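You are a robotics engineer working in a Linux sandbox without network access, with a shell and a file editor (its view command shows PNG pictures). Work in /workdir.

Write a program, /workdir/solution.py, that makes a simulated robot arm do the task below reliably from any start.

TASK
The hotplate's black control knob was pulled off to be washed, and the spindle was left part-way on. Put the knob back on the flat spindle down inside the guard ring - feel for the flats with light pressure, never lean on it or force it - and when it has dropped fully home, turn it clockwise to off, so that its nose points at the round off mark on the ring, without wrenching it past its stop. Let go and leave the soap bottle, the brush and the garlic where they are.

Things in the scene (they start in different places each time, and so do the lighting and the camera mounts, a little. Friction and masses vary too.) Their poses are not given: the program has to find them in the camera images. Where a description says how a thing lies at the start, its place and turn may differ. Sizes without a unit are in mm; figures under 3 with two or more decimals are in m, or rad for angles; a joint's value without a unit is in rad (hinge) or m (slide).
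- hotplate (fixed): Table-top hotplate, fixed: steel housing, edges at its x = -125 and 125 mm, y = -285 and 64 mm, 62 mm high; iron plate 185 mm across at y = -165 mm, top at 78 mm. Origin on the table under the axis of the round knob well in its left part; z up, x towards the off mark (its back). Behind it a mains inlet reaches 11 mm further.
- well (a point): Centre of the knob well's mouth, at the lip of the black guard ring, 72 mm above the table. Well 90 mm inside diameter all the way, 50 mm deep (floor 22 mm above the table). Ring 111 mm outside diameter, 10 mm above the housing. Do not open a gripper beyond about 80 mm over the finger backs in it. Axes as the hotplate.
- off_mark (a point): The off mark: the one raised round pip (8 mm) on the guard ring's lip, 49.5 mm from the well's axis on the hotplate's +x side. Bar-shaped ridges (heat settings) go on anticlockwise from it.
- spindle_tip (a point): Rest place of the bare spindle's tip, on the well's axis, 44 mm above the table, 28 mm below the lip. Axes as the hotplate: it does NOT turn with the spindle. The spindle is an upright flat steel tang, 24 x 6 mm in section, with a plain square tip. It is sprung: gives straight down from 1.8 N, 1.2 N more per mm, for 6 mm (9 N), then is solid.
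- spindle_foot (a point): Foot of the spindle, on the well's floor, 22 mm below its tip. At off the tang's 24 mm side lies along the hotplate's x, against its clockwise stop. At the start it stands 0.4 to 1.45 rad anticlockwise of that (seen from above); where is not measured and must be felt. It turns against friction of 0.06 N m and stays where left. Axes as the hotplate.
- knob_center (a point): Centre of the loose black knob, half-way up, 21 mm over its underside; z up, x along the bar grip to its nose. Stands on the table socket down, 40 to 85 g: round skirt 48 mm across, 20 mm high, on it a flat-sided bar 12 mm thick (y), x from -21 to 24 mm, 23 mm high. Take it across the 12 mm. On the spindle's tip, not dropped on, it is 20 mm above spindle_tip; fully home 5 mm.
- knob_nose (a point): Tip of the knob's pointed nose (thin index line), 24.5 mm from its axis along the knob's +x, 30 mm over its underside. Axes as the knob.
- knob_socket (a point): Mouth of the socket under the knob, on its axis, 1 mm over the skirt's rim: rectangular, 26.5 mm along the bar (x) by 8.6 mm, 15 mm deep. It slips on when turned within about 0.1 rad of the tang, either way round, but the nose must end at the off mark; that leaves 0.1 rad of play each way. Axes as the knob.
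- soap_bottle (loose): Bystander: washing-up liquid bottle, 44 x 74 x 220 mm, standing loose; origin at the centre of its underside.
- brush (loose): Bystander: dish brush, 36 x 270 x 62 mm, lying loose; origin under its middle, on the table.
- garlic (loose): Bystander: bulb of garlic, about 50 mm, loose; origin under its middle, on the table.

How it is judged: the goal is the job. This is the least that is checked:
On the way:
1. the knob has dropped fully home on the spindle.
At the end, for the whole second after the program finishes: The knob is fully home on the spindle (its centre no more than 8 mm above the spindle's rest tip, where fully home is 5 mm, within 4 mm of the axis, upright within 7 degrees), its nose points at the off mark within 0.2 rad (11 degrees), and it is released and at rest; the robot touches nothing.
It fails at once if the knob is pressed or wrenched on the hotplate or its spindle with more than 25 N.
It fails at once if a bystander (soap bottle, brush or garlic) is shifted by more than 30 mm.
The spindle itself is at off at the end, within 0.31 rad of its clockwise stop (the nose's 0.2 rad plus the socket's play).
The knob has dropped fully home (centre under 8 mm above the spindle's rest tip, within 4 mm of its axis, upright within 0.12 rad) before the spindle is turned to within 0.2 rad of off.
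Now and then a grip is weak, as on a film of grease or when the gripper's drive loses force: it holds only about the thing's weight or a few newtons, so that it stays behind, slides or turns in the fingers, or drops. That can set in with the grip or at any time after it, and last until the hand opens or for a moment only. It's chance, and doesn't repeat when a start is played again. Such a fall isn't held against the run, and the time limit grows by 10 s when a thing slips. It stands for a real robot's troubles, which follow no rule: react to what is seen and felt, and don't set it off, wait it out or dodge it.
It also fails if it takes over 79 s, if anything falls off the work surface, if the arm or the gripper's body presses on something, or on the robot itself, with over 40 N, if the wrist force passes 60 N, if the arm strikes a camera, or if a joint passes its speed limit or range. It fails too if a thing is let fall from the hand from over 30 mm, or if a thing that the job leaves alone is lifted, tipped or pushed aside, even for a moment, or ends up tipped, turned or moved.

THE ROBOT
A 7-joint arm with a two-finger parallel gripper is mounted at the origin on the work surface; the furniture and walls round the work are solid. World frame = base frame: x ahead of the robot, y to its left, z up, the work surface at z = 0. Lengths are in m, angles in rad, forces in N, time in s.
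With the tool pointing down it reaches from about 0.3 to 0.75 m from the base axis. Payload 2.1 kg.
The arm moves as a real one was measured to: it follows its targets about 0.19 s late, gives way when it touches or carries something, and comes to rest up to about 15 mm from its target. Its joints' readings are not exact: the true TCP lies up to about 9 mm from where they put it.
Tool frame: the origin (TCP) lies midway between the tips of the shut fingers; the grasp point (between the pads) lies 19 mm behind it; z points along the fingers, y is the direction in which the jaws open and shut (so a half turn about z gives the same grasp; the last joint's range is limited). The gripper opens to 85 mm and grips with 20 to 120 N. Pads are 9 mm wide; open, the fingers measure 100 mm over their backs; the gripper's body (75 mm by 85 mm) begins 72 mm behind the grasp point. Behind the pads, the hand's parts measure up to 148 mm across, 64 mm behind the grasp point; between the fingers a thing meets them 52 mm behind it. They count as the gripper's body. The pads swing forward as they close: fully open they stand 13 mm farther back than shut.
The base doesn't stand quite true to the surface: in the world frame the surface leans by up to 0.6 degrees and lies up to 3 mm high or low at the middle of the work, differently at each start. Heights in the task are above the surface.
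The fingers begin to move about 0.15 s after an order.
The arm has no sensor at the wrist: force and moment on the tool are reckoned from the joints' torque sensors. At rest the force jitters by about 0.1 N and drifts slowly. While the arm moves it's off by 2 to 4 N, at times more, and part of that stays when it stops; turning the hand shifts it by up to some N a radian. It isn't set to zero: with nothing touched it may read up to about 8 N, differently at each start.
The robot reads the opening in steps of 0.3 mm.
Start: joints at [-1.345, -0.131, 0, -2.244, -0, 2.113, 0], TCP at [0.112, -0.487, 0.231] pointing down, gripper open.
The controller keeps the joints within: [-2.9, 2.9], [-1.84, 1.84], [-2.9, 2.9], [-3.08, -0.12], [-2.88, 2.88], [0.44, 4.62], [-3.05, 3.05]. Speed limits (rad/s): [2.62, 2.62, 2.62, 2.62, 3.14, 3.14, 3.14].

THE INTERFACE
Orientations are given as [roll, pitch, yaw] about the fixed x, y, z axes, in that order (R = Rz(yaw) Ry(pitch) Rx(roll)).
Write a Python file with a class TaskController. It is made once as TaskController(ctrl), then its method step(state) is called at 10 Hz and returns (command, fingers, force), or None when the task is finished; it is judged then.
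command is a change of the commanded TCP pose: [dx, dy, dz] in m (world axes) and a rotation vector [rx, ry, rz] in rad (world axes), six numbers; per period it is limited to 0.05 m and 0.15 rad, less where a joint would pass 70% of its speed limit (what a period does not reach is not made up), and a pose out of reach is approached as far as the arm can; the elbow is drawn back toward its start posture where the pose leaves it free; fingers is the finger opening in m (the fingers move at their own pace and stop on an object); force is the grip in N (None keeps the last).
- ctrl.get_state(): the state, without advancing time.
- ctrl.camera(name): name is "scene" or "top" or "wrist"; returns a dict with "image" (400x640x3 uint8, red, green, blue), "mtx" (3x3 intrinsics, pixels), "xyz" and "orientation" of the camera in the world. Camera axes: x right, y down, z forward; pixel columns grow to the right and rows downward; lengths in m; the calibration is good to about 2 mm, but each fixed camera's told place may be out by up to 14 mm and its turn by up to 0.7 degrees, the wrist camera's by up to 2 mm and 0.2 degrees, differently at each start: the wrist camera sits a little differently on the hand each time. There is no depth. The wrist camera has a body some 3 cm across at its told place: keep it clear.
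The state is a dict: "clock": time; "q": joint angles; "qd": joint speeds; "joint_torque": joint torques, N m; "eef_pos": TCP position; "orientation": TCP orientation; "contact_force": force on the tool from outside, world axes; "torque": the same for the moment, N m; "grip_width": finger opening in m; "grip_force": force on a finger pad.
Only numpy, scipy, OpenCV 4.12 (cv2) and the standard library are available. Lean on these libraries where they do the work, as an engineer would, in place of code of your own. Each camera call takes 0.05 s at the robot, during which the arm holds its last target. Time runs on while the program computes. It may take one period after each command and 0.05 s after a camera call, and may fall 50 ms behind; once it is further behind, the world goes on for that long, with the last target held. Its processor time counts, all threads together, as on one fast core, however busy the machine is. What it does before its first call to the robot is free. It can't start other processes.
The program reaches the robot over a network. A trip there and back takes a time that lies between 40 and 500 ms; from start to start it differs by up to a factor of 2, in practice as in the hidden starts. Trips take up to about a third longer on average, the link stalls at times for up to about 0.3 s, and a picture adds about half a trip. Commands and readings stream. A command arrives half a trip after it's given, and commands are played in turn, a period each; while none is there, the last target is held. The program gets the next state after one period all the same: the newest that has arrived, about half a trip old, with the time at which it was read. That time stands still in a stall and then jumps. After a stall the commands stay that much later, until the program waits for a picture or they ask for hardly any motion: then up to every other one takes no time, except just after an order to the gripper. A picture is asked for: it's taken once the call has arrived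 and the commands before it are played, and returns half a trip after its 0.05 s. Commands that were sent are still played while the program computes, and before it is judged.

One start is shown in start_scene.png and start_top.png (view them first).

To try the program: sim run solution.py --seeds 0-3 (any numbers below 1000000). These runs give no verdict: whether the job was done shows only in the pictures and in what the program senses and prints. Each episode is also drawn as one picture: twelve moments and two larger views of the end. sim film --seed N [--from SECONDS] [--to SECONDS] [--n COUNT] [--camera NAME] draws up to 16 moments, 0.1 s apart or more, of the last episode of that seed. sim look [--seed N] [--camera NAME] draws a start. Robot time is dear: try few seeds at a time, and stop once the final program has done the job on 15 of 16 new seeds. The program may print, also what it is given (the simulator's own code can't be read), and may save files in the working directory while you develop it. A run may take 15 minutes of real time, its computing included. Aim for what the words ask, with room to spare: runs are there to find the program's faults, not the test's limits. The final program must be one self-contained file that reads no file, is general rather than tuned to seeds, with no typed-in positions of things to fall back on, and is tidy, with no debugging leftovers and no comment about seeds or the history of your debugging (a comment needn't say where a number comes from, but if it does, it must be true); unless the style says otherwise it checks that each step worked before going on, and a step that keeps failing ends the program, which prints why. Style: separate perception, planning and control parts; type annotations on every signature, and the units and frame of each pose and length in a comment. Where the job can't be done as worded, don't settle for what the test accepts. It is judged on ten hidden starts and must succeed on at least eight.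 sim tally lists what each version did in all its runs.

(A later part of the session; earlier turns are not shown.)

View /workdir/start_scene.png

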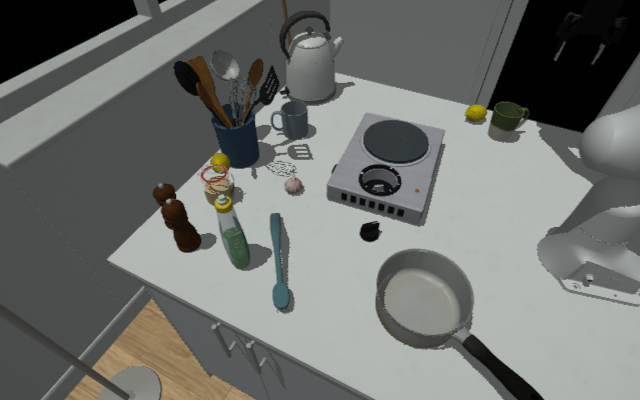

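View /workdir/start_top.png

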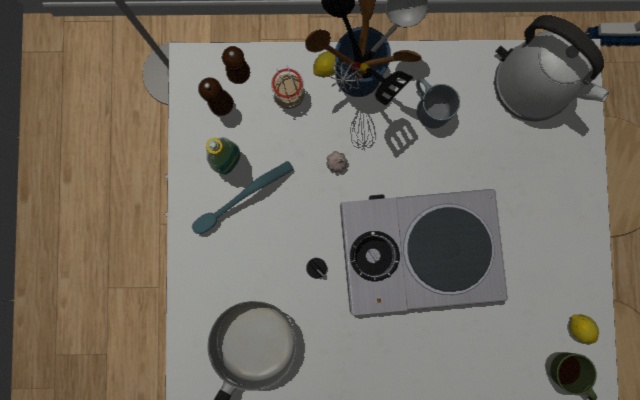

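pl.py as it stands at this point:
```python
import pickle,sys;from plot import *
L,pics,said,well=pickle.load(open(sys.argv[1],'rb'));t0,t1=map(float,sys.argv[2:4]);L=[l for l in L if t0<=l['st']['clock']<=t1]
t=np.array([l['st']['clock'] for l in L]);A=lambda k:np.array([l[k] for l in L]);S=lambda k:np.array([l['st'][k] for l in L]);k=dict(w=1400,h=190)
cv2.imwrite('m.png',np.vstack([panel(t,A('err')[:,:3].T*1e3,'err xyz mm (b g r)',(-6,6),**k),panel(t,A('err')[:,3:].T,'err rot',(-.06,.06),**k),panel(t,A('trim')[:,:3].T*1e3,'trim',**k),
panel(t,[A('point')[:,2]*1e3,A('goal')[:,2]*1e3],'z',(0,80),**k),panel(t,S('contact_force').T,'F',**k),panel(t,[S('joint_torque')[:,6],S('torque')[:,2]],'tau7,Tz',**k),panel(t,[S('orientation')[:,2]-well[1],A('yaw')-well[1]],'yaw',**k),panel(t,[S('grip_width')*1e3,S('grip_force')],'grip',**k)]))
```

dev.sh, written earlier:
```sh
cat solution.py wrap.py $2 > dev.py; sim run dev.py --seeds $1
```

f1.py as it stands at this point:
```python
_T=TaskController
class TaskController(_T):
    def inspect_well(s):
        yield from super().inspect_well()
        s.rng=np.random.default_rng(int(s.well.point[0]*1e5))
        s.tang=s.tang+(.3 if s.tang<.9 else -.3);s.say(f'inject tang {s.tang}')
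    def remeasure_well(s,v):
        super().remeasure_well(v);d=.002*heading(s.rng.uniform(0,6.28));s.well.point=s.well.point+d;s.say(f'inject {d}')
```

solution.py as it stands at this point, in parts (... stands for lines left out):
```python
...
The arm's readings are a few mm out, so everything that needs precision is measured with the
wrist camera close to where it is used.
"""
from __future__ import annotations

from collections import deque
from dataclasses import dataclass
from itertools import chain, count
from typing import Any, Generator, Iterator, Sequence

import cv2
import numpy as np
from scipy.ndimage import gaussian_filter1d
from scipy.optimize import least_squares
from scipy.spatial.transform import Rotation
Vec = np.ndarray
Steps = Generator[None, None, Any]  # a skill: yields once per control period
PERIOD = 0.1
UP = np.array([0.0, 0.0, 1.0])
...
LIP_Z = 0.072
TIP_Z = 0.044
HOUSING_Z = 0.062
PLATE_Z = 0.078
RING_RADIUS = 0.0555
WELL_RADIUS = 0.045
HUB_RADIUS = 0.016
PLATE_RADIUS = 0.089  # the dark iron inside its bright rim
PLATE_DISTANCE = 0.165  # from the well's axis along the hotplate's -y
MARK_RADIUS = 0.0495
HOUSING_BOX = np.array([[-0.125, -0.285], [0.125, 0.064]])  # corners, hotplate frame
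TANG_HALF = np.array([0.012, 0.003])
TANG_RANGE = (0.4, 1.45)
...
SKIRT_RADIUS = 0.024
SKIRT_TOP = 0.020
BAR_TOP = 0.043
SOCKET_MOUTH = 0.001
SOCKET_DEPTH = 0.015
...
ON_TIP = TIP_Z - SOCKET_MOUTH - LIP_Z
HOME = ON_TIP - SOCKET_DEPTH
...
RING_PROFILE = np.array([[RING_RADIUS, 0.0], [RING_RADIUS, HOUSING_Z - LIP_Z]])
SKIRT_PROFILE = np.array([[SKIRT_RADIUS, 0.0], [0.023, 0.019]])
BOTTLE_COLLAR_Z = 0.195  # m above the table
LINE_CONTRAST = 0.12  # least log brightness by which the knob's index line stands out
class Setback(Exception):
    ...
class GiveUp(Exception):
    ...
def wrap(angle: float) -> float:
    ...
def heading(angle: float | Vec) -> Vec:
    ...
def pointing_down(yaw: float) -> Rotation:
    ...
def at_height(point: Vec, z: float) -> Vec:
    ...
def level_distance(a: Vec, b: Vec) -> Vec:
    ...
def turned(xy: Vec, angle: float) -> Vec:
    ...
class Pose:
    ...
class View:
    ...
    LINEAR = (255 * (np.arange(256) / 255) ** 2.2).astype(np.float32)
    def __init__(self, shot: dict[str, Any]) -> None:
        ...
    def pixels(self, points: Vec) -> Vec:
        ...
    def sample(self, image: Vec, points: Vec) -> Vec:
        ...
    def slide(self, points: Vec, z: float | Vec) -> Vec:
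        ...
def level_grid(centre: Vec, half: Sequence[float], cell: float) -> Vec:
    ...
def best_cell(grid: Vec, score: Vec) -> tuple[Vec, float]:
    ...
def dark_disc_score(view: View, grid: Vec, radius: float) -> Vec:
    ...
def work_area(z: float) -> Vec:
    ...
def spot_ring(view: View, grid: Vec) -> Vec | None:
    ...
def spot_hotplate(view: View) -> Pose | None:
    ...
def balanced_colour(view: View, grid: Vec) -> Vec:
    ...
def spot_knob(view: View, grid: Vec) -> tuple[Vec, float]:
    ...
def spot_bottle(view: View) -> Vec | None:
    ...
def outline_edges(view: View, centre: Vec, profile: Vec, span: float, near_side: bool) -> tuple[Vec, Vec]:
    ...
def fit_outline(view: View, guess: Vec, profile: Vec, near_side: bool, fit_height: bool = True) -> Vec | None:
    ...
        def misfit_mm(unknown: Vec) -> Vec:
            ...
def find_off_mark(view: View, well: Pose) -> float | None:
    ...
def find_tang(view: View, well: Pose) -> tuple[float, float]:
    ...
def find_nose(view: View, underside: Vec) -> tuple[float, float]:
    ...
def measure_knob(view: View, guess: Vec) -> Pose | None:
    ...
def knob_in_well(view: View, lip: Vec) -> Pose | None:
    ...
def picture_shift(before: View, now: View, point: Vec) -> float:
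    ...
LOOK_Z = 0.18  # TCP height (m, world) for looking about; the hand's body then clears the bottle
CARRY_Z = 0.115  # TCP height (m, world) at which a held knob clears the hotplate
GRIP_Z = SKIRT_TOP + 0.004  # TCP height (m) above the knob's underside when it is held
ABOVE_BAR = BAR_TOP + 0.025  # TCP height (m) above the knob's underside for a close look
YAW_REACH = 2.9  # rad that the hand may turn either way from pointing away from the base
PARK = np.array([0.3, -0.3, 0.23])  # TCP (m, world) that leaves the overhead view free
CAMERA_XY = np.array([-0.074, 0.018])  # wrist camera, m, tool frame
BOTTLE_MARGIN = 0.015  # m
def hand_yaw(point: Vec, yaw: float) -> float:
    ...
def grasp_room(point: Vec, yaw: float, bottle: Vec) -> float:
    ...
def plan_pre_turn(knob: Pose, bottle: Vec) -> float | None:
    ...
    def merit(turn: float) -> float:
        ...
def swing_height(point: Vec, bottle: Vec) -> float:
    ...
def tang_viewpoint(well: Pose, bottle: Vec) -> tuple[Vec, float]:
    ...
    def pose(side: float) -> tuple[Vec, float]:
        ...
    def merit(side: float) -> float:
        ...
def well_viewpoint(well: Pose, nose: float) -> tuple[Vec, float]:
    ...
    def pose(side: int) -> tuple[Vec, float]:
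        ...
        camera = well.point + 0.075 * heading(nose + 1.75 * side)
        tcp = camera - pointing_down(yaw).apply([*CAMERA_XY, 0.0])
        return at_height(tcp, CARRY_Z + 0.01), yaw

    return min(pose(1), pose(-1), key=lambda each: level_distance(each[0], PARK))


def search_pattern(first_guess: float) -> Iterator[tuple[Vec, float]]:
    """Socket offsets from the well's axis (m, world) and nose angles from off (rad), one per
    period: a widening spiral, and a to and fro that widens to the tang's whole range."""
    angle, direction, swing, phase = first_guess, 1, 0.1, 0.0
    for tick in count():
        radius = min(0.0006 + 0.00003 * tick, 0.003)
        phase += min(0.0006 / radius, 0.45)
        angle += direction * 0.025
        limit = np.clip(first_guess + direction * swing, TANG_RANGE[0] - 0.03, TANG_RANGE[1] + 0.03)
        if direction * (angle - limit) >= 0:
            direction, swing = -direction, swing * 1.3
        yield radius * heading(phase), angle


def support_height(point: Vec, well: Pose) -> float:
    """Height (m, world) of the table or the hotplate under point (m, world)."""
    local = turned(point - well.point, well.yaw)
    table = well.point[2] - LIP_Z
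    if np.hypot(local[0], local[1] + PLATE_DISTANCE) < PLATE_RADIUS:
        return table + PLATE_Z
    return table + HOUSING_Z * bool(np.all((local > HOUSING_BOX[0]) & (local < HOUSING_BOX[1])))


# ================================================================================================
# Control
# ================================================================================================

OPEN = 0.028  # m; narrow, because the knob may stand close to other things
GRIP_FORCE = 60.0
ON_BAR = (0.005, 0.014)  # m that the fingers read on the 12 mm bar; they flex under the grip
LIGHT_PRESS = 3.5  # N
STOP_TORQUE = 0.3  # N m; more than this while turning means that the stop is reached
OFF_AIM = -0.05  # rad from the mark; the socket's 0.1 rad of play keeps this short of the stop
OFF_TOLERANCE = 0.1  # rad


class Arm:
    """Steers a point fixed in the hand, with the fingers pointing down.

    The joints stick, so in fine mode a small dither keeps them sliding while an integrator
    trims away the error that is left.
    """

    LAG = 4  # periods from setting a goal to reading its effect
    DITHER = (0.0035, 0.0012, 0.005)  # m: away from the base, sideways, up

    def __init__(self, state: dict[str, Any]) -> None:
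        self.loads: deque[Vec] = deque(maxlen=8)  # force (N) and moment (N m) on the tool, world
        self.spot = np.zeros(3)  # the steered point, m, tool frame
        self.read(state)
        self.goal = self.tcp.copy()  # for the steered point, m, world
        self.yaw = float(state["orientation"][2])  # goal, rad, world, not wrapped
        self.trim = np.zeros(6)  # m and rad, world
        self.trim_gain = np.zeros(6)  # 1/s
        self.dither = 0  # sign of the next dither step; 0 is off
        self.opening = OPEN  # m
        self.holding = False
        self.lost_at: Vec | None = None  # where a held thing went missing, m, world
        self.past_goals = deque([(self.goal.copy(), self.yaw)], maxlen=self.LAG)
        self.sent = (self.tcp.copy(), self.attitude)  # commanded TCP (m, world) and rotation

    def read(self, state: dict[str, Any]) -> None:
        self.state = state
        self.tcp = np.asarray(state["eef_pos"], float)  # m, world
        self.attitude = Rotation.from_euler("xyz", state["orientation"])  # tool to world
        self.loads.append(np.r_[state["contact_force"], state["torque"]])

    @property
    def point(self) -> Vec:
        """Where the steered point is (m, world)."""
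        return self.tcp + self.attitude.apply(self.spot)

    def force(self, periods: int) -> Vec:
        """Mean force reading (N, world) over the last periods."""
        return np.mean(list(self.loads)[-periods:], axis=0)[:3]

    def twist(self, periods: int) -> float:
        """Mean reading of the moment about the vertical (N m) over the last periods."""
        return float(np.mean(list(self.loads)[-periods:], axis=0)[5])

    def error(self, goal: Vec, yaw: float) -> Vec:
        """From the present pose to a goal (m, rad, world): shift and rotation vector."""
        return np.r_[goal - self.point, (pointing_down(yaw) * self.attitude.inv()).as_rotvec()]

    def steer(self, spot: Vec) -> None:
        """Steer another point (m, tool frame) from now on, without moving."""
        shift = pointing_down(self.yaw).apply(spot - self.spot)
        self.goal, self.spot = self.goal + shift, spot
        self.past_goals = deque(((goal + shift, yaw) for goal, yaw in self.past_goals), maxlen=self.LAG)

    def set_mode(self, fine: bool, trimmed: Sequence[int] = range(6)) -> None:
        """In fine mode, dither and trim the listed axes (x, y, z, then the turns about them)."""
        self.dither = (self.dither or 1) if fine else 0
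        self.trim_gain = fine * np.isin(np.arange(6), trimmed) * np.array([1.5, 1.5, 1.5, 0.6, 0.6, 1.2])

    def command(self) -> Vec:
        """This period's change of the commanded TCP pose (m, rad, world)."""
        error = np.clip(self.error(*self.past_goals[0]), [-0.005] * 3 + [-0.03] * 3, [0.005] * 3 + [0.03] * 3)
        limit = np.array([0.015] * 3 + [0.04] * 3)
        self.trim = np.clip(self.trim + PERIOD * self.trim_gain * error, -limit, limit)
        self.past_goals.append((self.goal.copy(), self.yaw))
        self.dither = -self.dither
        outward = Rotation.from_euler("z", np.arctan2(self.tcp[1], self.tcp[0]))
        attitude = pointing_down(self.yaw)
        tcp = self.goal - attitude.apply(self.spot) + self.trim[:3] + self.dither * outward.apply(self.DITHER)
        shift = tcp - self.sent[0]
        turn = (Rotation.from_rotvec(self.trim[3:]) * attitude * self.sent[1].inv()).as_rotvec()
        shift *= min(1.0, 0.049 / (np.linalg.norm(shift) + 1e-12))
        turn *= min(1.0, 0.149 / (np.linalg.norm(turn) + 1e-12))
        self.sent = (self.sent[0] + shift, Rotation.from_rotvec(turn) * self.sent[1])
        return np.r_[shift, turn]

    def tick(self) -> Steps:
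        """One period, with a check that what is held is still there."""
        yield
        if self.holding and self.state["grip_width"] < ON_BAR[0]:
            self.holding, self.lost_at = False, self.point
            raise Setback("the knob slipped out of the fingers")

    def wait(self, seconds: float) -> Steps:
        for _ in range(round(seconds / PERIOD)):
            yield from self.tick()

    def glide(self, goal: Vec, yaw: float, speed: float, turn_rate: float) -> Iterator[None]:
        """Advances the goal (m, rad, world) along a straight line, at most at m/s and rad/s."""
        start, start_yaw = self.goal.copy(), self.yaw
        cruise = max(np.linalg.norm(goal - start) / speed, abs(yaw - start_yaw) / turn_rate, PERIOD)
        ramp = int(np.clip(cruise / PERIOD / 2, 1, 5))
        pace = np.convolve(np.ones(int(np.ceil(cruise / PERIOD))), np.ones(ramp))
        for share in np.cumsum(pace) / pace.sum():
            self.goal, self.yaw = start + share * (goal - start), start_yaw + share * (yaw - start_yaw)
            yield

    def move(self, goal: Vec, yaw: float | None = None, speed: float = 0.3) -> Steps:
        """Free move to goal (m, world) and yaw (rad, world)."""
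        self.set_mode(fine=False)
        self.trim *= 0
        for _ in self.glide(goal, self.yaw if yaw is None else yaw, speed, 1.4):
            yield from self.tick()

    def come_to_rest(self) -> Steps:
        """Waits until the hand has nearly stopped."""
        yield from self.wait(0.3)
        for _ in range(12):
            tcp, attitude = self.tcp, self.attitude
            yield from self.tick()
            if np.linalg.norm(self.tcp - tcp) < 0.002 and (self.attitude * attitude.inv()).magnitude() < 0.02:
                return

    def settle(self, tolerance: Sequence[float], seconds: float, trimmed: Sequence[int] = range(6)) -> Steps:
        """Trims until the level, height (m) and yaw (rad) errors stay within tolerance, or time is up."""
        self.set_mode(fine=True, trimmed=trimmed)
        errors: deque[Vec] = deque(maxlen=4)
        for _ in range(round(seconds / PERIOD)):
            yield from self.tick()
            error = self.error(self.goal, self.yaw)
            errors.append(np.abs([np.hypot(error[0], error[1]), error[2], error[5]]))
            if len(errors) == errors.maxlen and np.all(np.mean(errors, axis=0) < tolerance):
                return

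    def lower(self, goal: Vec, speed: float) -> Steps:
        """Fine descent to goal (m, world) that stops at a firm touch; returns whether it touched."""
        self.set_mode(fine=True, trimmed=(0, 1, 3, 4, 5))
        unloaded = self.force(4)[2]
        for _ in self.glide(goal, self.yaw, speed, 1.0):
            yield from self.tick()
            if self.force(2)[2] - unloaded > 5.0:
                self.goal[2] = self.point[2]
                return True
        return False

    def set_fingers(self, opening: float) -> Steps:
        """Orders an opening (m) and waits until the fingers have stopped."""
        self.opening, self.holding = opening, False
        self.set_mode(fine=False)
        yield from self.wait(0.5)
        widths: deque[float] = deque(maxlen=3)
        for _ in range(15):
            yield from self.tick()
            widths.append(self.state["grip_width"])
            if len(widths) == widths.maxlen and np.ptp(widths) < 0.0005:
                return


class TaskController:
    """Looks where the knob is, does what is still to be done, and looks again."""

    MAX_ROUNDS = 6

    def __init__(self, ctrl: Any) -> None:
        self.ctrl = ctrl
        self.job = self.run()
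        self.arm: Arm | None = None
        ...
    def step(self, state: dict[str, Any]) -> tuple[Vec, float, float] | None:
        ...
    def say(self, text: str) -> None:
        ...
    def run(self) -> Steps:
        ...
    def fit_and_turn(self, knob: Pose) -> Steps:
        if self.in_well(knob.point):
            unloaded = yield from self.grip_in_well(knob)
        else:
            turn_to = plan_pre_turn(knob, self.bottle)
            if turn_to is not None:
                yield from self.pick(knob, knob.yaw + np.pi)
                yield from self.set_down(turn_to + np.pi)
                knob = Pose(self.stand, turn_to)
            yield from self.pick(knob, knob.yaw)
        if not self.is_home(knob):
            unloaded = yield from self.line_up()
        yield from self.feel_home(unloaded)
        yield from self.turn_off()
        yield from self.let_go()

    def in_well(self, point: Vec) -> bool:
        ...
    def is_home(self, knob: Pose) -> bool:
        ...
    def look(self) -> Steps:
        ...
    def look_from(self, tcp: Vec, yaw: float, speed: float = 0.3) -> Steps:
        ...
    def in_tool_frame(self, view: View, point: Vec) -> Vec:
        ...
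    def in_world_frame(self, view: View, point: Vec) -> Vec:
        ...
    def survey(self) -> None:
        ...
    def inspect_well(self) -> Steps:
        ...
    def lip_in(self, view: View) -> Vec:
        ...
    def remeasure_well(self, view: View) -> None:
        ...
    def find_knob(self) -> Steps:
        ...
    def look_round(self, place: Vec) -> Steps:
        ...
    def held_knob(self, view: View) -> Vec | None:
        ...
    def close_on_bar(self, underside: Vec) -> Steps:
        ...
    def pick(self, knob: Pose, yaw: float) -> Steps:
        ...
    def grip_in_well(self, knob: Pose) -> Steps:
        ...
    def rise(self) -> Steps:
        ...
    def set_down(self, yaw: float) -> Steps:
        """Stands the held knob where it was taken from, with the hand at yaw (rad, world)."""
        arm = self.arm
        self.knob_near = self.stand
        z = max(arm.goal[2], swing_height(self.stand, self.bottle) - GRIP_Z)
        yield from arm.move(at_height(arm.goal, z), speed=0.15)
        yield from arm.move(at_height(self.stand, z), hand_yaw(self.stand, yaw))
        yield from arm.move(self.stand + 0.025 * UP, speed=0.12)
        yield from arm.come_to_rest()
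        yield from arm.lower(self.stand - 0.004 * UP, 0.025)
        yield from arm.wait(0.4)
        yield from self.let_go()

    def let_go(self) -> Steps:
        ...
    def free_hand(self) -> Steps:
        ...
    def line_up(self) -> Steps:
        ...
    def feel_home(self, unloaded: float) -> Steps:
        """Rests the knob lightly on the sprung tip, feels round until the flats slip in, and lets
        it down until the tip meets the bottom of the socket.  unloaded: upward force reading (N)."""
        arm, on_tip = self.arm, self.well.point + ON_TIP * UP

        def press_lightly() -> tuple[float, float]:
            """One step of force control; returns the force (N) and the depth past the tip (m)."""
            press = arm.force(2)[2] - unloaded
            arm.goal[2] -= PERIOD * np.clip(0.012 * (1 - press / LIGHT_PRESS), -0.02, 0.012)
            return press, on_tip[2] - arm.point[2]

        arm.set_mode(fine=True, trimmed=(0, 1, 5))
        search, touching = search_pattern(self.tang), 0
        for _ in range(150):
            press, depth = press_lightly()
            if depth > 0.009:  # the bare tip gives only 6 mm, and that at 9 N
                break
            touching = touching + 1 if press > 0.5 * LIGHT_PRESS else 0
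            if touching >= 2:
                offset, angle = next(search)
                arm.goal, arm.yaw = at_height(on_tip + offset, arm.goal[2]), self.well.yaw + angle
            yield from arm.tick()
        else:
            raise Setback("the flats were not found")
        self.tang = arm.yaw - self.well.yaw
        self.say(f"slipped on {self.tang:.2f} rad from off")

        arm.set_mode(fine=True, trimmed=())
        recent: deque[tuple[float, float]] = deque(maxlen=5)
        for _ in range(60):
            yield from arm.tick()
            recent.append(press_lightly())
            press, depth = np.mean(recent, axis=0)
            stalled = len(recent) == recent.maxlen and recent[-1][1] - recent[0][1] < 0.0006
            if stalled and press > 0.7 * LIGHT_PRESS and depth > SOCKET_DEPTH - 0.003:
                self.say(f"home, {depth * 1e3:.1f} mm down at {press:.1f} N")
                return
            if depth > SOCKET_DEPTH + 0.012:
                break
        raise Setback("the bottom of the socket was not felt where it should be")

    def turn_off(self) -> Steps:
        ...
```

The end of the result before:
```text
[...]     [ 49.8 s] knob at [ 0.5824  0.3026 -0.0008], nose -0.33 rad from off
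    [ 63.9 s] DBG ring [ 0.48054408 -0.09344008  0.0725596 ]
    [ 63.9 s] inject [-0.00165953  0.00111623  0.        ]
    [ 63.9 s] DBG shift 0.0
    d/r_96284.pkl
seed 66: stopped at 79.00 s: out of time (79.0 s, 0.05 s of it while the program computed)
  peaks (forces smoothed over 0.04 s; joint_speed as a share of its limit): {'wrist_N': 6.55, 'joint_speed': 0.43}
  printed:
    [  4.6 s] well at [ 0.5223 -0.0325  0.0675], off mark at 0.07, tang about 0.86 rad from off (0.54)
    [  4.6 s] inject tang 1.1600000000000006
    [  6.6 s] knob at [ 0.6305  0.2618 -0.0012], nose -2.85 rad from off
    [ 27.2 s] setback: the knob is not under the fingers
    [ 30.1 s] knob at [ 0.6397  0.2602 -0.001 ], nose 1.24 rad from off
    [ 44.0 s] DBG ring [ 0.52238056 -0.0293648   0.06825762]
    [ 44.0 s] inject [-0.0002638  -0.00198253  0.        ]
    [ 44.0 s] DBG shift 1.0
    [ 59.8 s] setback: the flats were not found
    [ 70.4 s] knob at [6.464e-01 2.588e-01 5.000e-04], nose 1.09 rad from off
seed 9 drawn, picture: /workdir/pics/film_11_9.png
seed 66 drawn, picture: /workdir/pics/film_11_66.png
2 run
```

```bash
cd /workdir; python3 pl.py d/r_96284.pkl 22 40; ls -t d | head -3; python3 - <<'E'
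import pickle,numpy as np
L,pics,said,well=pickle.load(open('d/r_96284.pkl','rb'))
for l in L:
    if 25<l['st']['clock']<39 and int(l['st']['clock']*10)%3==0: print(round(l['st']['clock'],1),((l['point']-[.48058,-.09341,.0436])*1e3).round(1),((l['goal']-[.48058,-.09341,.0436])*1e3).round(1),round(l['st']['orientation'][2]-well[1],2))
E
sim film --seed 66 --from 8 --to 30 --n 16
```

View /workdir/m.png

```text
r_96284.pkl
r_86408.pkl
r_04050.pkl
25.2 [ 0.6 -2.  -0.4] [-0.2 -2.  -6.8] 0.84
25.6 [ 1.4 -1.9 -1. ] [-0.  -1.4 -7.6] 0.84
25.9 [ 2.1 -1.8 -1.7] [-0.8 -1.7 -7.9] 0.9
26.1 [ 2.4 -1.9 -1.7] [-0.7 -2.7 -8.7] 0.91
26.4 [ 2.2 -2.4 -2.3] [ 0.4 -2.7 -8.2] 0.85
26.8 [ 2.3 -2.6 -2.4] [ 0.8 -1.5 -8. ] 0.78
27.1 [ 2.3 -2.6 -2.7] [-0.4 -0.9 -6.9] 0.72
27.4 [ 2.5 -2.4 -2.4] [-1.4 -2.  -4.9] 0.76
27.6 [ 1.9 -2.  -2.4] [-0.4 -3.3 -4.2] 0.83
27.9 [ 1.7 -2.  -1.8] [ 1.1 -2.6 -4.6] 0.9
28.2 [ 0.4 -1.9 -2.3] [ 0.9 -0.9 -4.7] 0.98
28.6 [ 0.  -1.8 -2.2] [-0.8 -0.6 -3.7] 0.97
28.8 [-0.2 -1.7 -2. ] [-1.8 -1.9 -3.8] 0.9
29.1 [-0.5 -1.6 -1.7] [-1.1 -3.5 -4.4] 0.83
29.4 [-1.  -1.5 -1.8] [ 0.6 -3.7 -3.9] 0.75
29.7 [-0.6 -1.6 -1.2] [ 1.7 -2.3 -3.6] 0.67
30.0 [-0.7 -1.7 -1.2] [ 1.3 -0.7 -4. ] 0.65
30.4 [-0.8 -1.7 -1.2] [-0.2  0.1 -4.3] 0.7
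30.6 [-1.4 -1.7 -1.5] [-1.8 -0.6 -4.3] 0.78
30.9 [-1.4 -1.4 -1.5] [-2.4 -2.2 -4.3] 0.85
31.2 [-2.  -1.7 -1.7] [-1.7 -3.8 -4.3] 0.94
31.6 [-1.9 -2.1 -1.5] [-0.1 -4.5 -3.5] 1.01
31.8 [-1.8 -2.9 -1.3] [ 1.6 -3.9 -4. ] 1.09
32.1 [-0.6 -3.3 -0.6] [ 1.6 -3.9 -6.5] 1.11
32.5 [-0.9 -3.7 -1.5] [ 1.6 -3.9 -8.8] 1.11
32.8 [-0.2 -3.9 -1.6] [ 2.5 -2.3 -9.1] 1.1
33.0 [-0.2 -3.9 -2.6] [ 2.2 -0.6 -8.8] 1.04
33.4 [ 0.9 -3.9 -2.3] [ 0.9  0.6 -9.1] 0.96
33.6 [ 1.3 -3.4 -2.4] [-0.8  0.8 -8.5] 0.89
34.0 [ 2.  -1.9 -2.3] [-2.4  0.  -7.6] 0.81
34.2 [ 1.9 -0.7 -2.6] [-3.1 -1.6 -7.1] 0.74
34.5 [ 2.2 -0.4 -2.3] [-2.8 -3.4 -6.5] 0.67
34.8 [ 1.5 -0.9 -2.7] [-1.6 -4.6 -6.2] 0.59
35.1 [ 1.2 -2.  -2.4] [ 0.1 -5.  -6. ] 0.52
35.5 [-0.1 -3.1 -2.7] [ 1.8 -4.3 -5.9] 0.5
35.8 [-0.2 -3.1 -2.3] [ 2.7 -2.8 -5. ] 0.55
36.0 [-0.4 -3.2 -2.2] [ 2.7 -1.  -4.5] 0.62
36.4 [ 0.4 -3.1 -1.6] [ 1.6  0.4 -4.3] 0.7
36.6 [ 0.4 -1.8 -1.7] [-0.   1.  -4.1] 0.78
36.9 [ 0.2 -0.5 -1.9] [-1.7  0.5 -4.2] 0.83
37.2 [ 0.6  1.1 -1.7] [-2.9 -0.8 -3.3] 0.91
37.5 [ 0.1  1.7 -1.9] [-3.1 -2.6 -2.8] 0.99
37.8 [-0.5  0.9 -2. ] [-2.9 -3.1 -4.8] 1.08
38.1 [-1.7 -0.5 -2.7] [-2.9 -3.1 -8.1] 1.15
38.4 [-1.5 -0.6 -2.8] [ -2.9  -3.1 -11.6] 1.17
38.8 [-1.6 -0.7 -3.7] [ -2.9  -3.1 -15.1] 1.17
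picture: /workdir/pics/part_0_66.png
```

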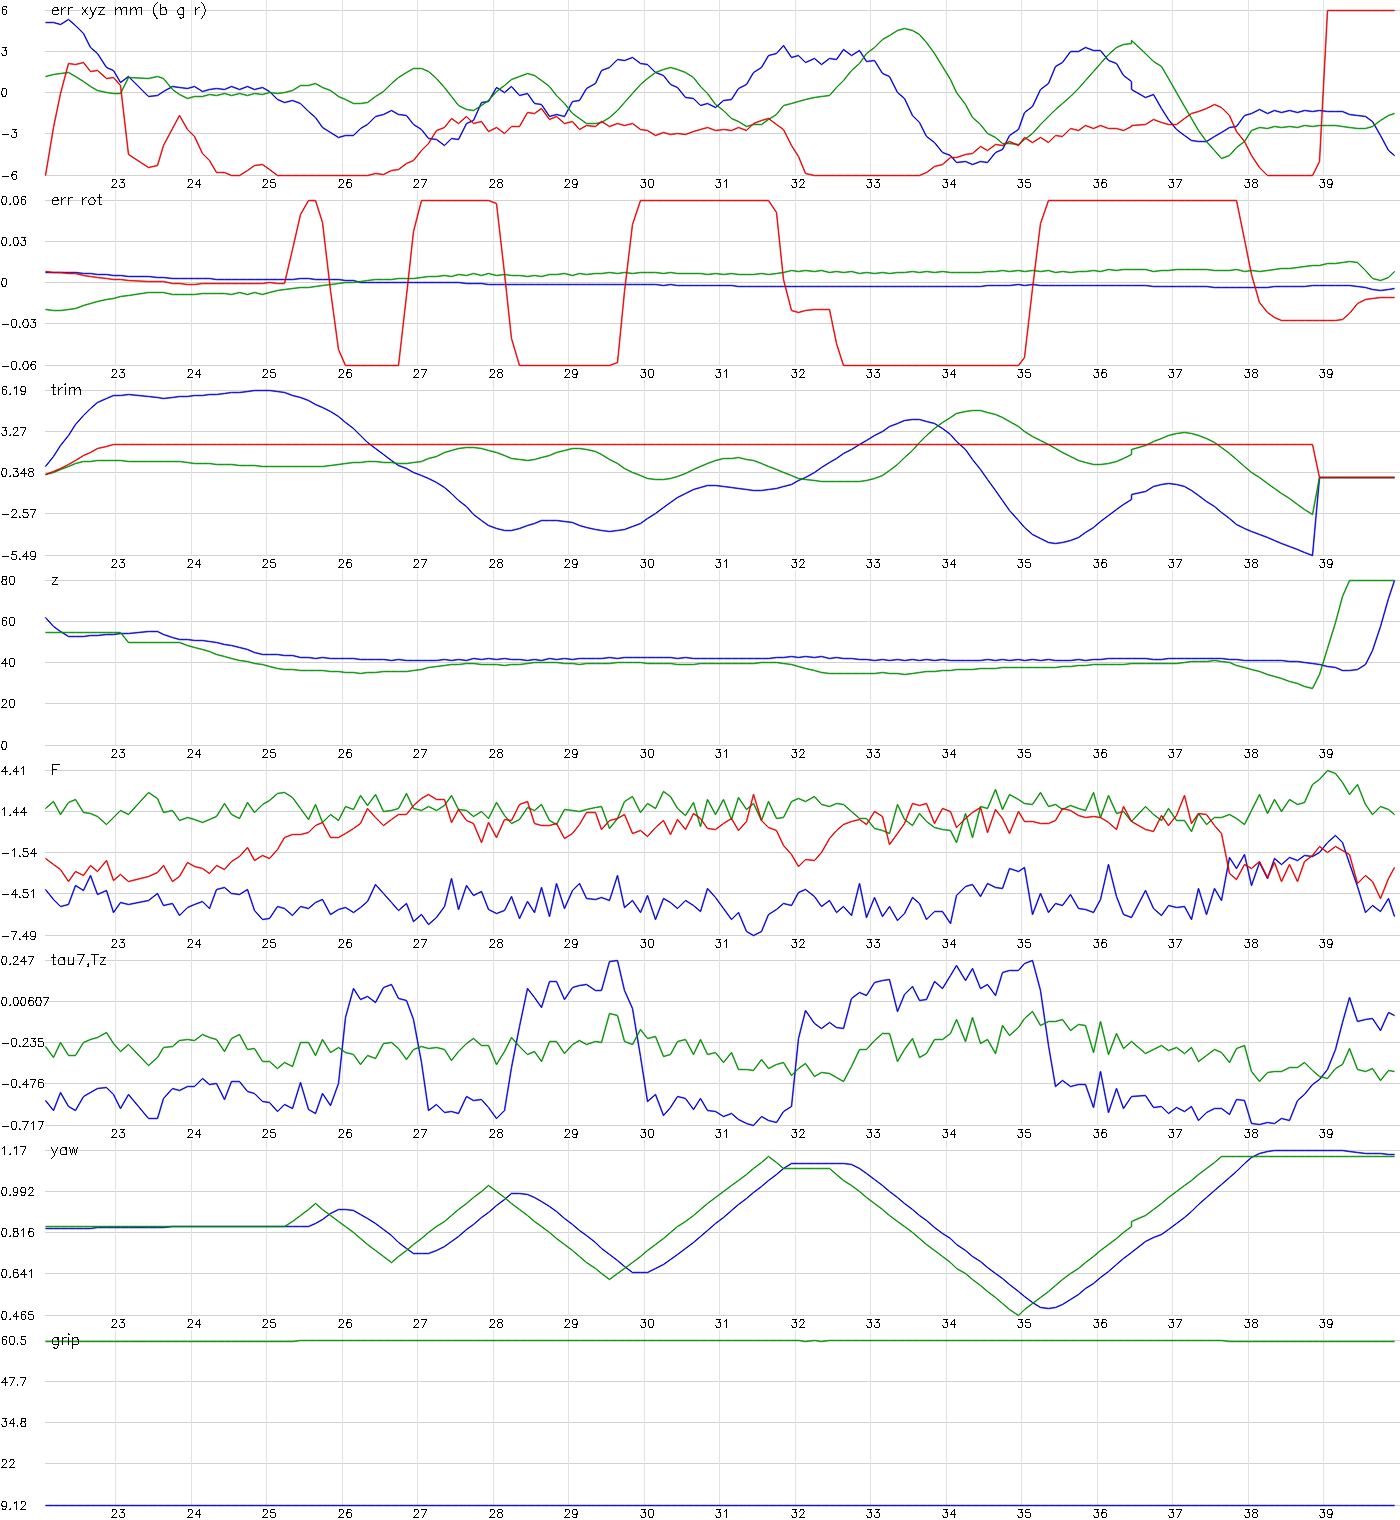

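View /workdir/pics/part_0_66.png

```bash
cd /workdir; python3 pl.py d/r_96284.pkl 39 52
```

View /workdir/m.png

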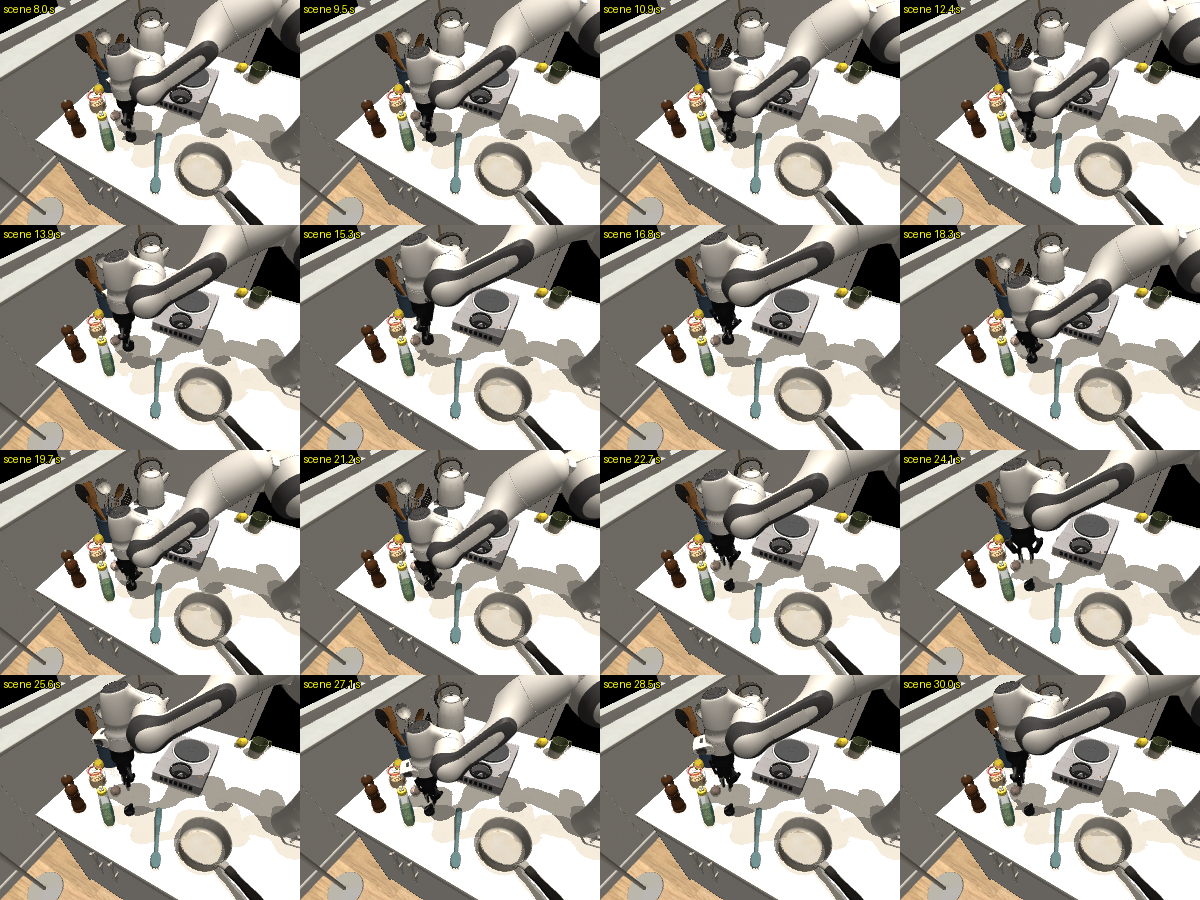

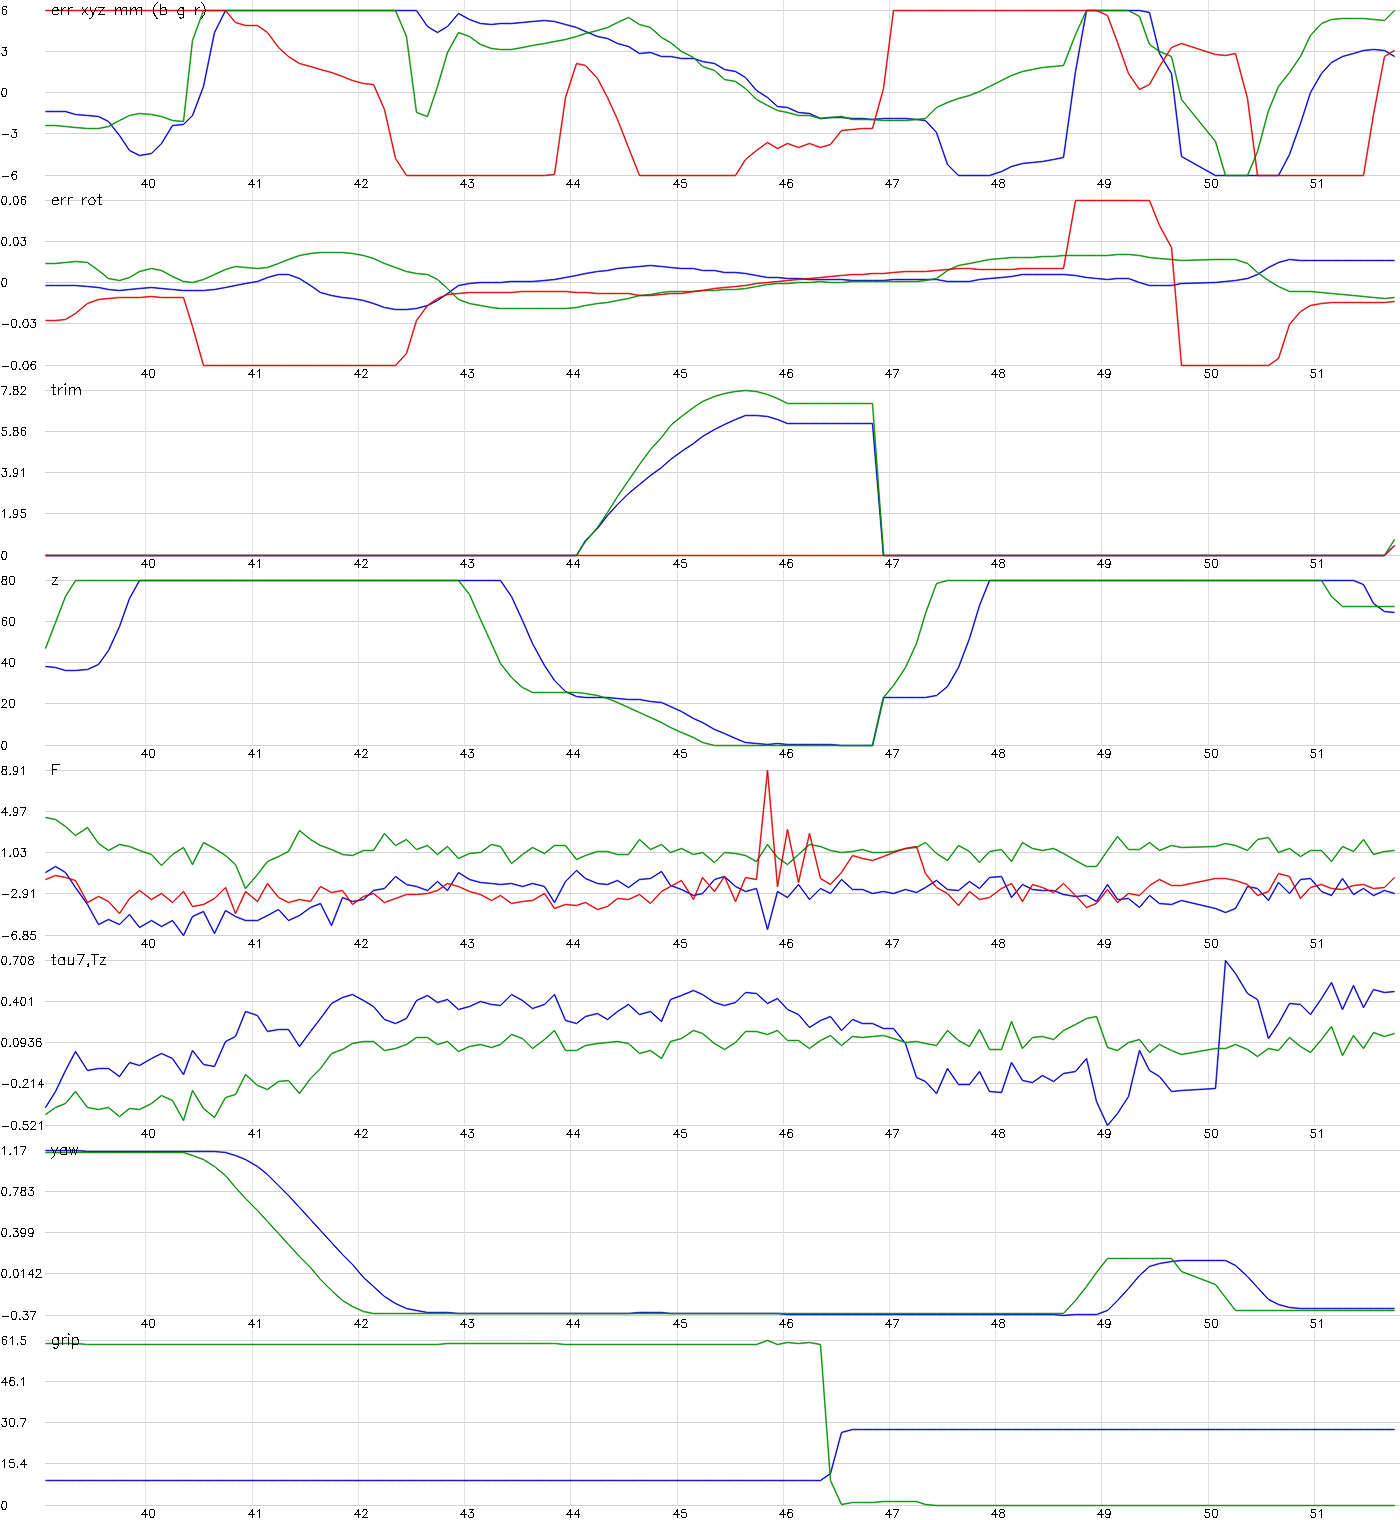

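```bash
cd /workdir; python3 - <<'E'
exec(open('ed.py').read())
between("def search_pattern","def support_height",'''def search_pattern(first_guess: float) -> Iterator[tuple[Vec, float]]:
    """Socket offsets from the well's axis (m, world) and nose angles from off (rad), one per
    period: first a rosette with a slight wiggle, then turns through the tang's whole range."""
    for tick in range(70):
        radius = min(0.0004 * tick, 0.0028 + 0.001 * np.sin(0.11 * tick))
        yield radius * heading(0.3 * tick), first_guess + 0.06 * np.sin(0.55 * tick)
    angle, ends = first_guess, sorted(TANG_RANGE, key=lambda end: abs(end - first_guess))
    for end in (*ends, first_guess):
        for tick, angle in enumerate(np.linspace(angle, end, int(abs(end - angle) / 0.025) + 2)):
            yield 0.0015 * heading(0.6 * tick), angle


''')
rep("""                knob = Pose(self.stand, turn_to)
""","""                return
""")
rep("""        for _ in range(150):
            press, depth = press_lightly()""","""        for _ in range(250):
            press, depth = press_lightly()""")
rep("""                offset, angle = next(search)
""","""                offset, angle = next(search, (None, None))
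                if offset is None:
                    raise Setback("the flats were not found")
""")
rep("""        else:
            raise Setback("the flats were not found")
""","""        else:
            raise Setback("the knob does not go down")
""")
rep("import chain, count","import chain")
rep("""        yield from arm.come_to_rest()
        yield from arm.lower(self.stand""","""        yield from arm.settle((0.003, 0.01, 0.05), 1.5)
        yield from arm.lower(self.stand""")
rep("MAX_ROUNDS = 6","MAX_ROUNDS = 7")
save()
E
cat > f1.py <<'E'
_T=TaskController
class TaskController(_T):
    def remeasure_well(s,v):
        s.rng=np.random.default_rng(int(s.well.point[0]*1e5))
        super().remeasure_well(v);d=.0025*heading(s.rng.uniform(0,6.28));s.well.point=s.well.point+d;s.say(f'inject {d}')
E
cat > f2.py <<'E'
_T=TaskController
class TaskController(_T):
    def inspect_well(s):
        yield from super().inspect_well()
        s.tang=s.tang+(.35 if s.tang<.9 else -.35);s.say(f'inject tang {s.tang}')
E
sh dev.sh 66,6,7 f1.py | grep -v 'DBG \(grip\|lift\|close\)';sh dev.sh 8 f2.py | grep -v 'DBG \(grip\|lift\|close\)'
```

```text
seed 66: ran (56.35 s)
  peaks (forces smoothed over 0.04 s; joint_speed as a share of its limit): {'wrist_N': 6.78, 'joint_speed': 0.43}
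  printed:
    [  4.6 s] well at [ 0.5223 -0.0326  0.0676], off mark at 0.07, tang about 0.86 rad from off (0.55)
    [  6.6 s] knob at [ 0.6304  0.2618 -0.0009], nose -2.85 rad from off
    [ 25.8 s] knob at [ 0.6342  0.2605 -0.0019], nose 1.24 rad from off
    [ 40.0 s] DBG ring [ 0.52206557 -0.02966873  0.06832649]
    [ 40.0 s] inject [ 0.00159592 -0.00192433  0.        ]
    [ 40.0 s] DBG shift 1.0
    [ 46.8 s] slipped on 0.85 rad from off
    [ 48.1 s] home, 16.7 mm down at 3.8 N
    [ 52.0 s] DBG hand at -0.034
    [ 54.8 s] knob at [ 0.5211 -0.0314  0.0243], nose 0.02 rad from off
    [ 54.8 s] done: the knob is home and points at off
    d/r_43443.pkl
seed 6: ran (76.75 s, 0.07 s of it while the program computed)
  peaks (forces smoothed over 0.04 s; joint_speed as a share of its limit): {'wrist_N': 6.05, 'joint_speed': 0.5}
  printed:
    [  4.9 s] well at [ 0.4565 -0.0729  0.0743], off mark at -0.05, tang about 1.38 rad from off (0.65)
    [  6.5 s] knob at [0.5141 0.182  0.0067], nose -1.85 rad from off
    [ 14.2 s] setback: the grip is weak
    [ 18.5 s] knob at [0.5161 0.1816 0.0046], nose -1.87 rad from off
    [ 28.6 s] setback: the knob slipped out of the fingers
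    [ 32.0 s] knob at [0.503  0.1522 0.0072], nose -1.89 rad from off
    [ 40.0 s] setback: the grip is weak
    [ 44.4 s] knob at [0.5047 0.1526 0.005 ], nose -1.91 rad from off
    [ 58.6 s] DBG ring [ 0.45652329 -0.07056373  0.07585274]
    [ 58.6 s] inject [0.00239262 0.00072483 0.        ]
    [ 58.6 s] DBG shift 0.0
    [ 66.0 s] slipped on 1.43 rad from off
    [ 67.3 s] home, 16.4 mm down at 3.6 N
    [ 72.2 s] DBG hand at -0.033
    [ 75.0 s] knob at [ 0.4566 -0.0713  0.0319], nose -0.03 rad from off
    [ 75.0 s] done: the knob is home and points at off
    d/r_18164.pkl
seed 7: ran (31.46 s, 0.07 s of it while the program computed)
  peaks (forces smoothed over 0.04 s; joint_speed as a share of its limit): {'wrist_N': 5.32, 'joint_speed': 0.43}
  printed:
    [  5.0 s] well at [ 0.5127 -0.0088  0.072 ], off mark at -0.14, tang about 0.70 rad from off (0.62)
    [  6.4 s] knob at [0.5356 0.1463 0.0044], nose 0.73 rad from off
    [ 16.6 s] DBG ring [ 0.51247361 -0.00614244  0.07254337]
    [ 16.6 s] inject [-0.00032422  0.00247889  0.        ]
    [ 16.6 s] DBG shift 0.0
    [ 22.5 s] slipped on 0.67 rad from off
    [ 23.6 s] home, 15.8 mm down at 3.4 N
    [ 27.1 s] DBG hand at -0.036
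    [ 29.9 s] knob at [ 0.5121 -0.0075  0.0285], nose 0.04 rad from off
    [ 29.9 s] done: the knob is home and points at off
    d/r_96184.pkl
seed 6 drawn, picture: /workdir/pics/film_14_6.png
seed 7 drawn, picture: /workdir/pics/film_14_7.png
seed 66 drawn, picture: /workdir/pics/film_14_66.png
3 run
seed 8: ran (58.27 s)
  peaks (forces smoothed over 0.04 s; joint_speed as a share of its limit): {'wrist_N': 5.5, 'joint_speed': 0.43}
  printed:
    [  5.3 s] well at [0.5106 0.0386 0.0708], off mark at 0.15, tang about 1.26 rad from off (0.60)
    [  5.3 s] inject tang 0.9100000000000009
    [  6.5 s] knob at [4.586e-01 2.305e-01 1.000e-04], nose 1.91 rad from off
    [ 13.5 s] setback: the grip is weak
    [ 17.6 s] knob at [ 4.602e-01  2.316e-01 -1.000e-04], nose 1.79 rad from off
    [ 29.6 s] DBG ring [0.51031888 0.04128181 0.07231765]
    [ 29.6 s] DBG shift 0.0
    [ 47.6 s] slipped on 1.27 rad from off
    [ 49.2 s] home, 16.8 mm down at 4.3 N
    [ 53.8 s] DBG hand at -0.036
    [ 56.6 s] knob at [0.51   0.04   0.0283], nose 0.05 rad from off
    [ 56.6 s] done: the knob is home and points at off
    d/r_10950.pkl
seed 8 drawn, picture: /workdir/pics/film_15_8.png
1 run
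```

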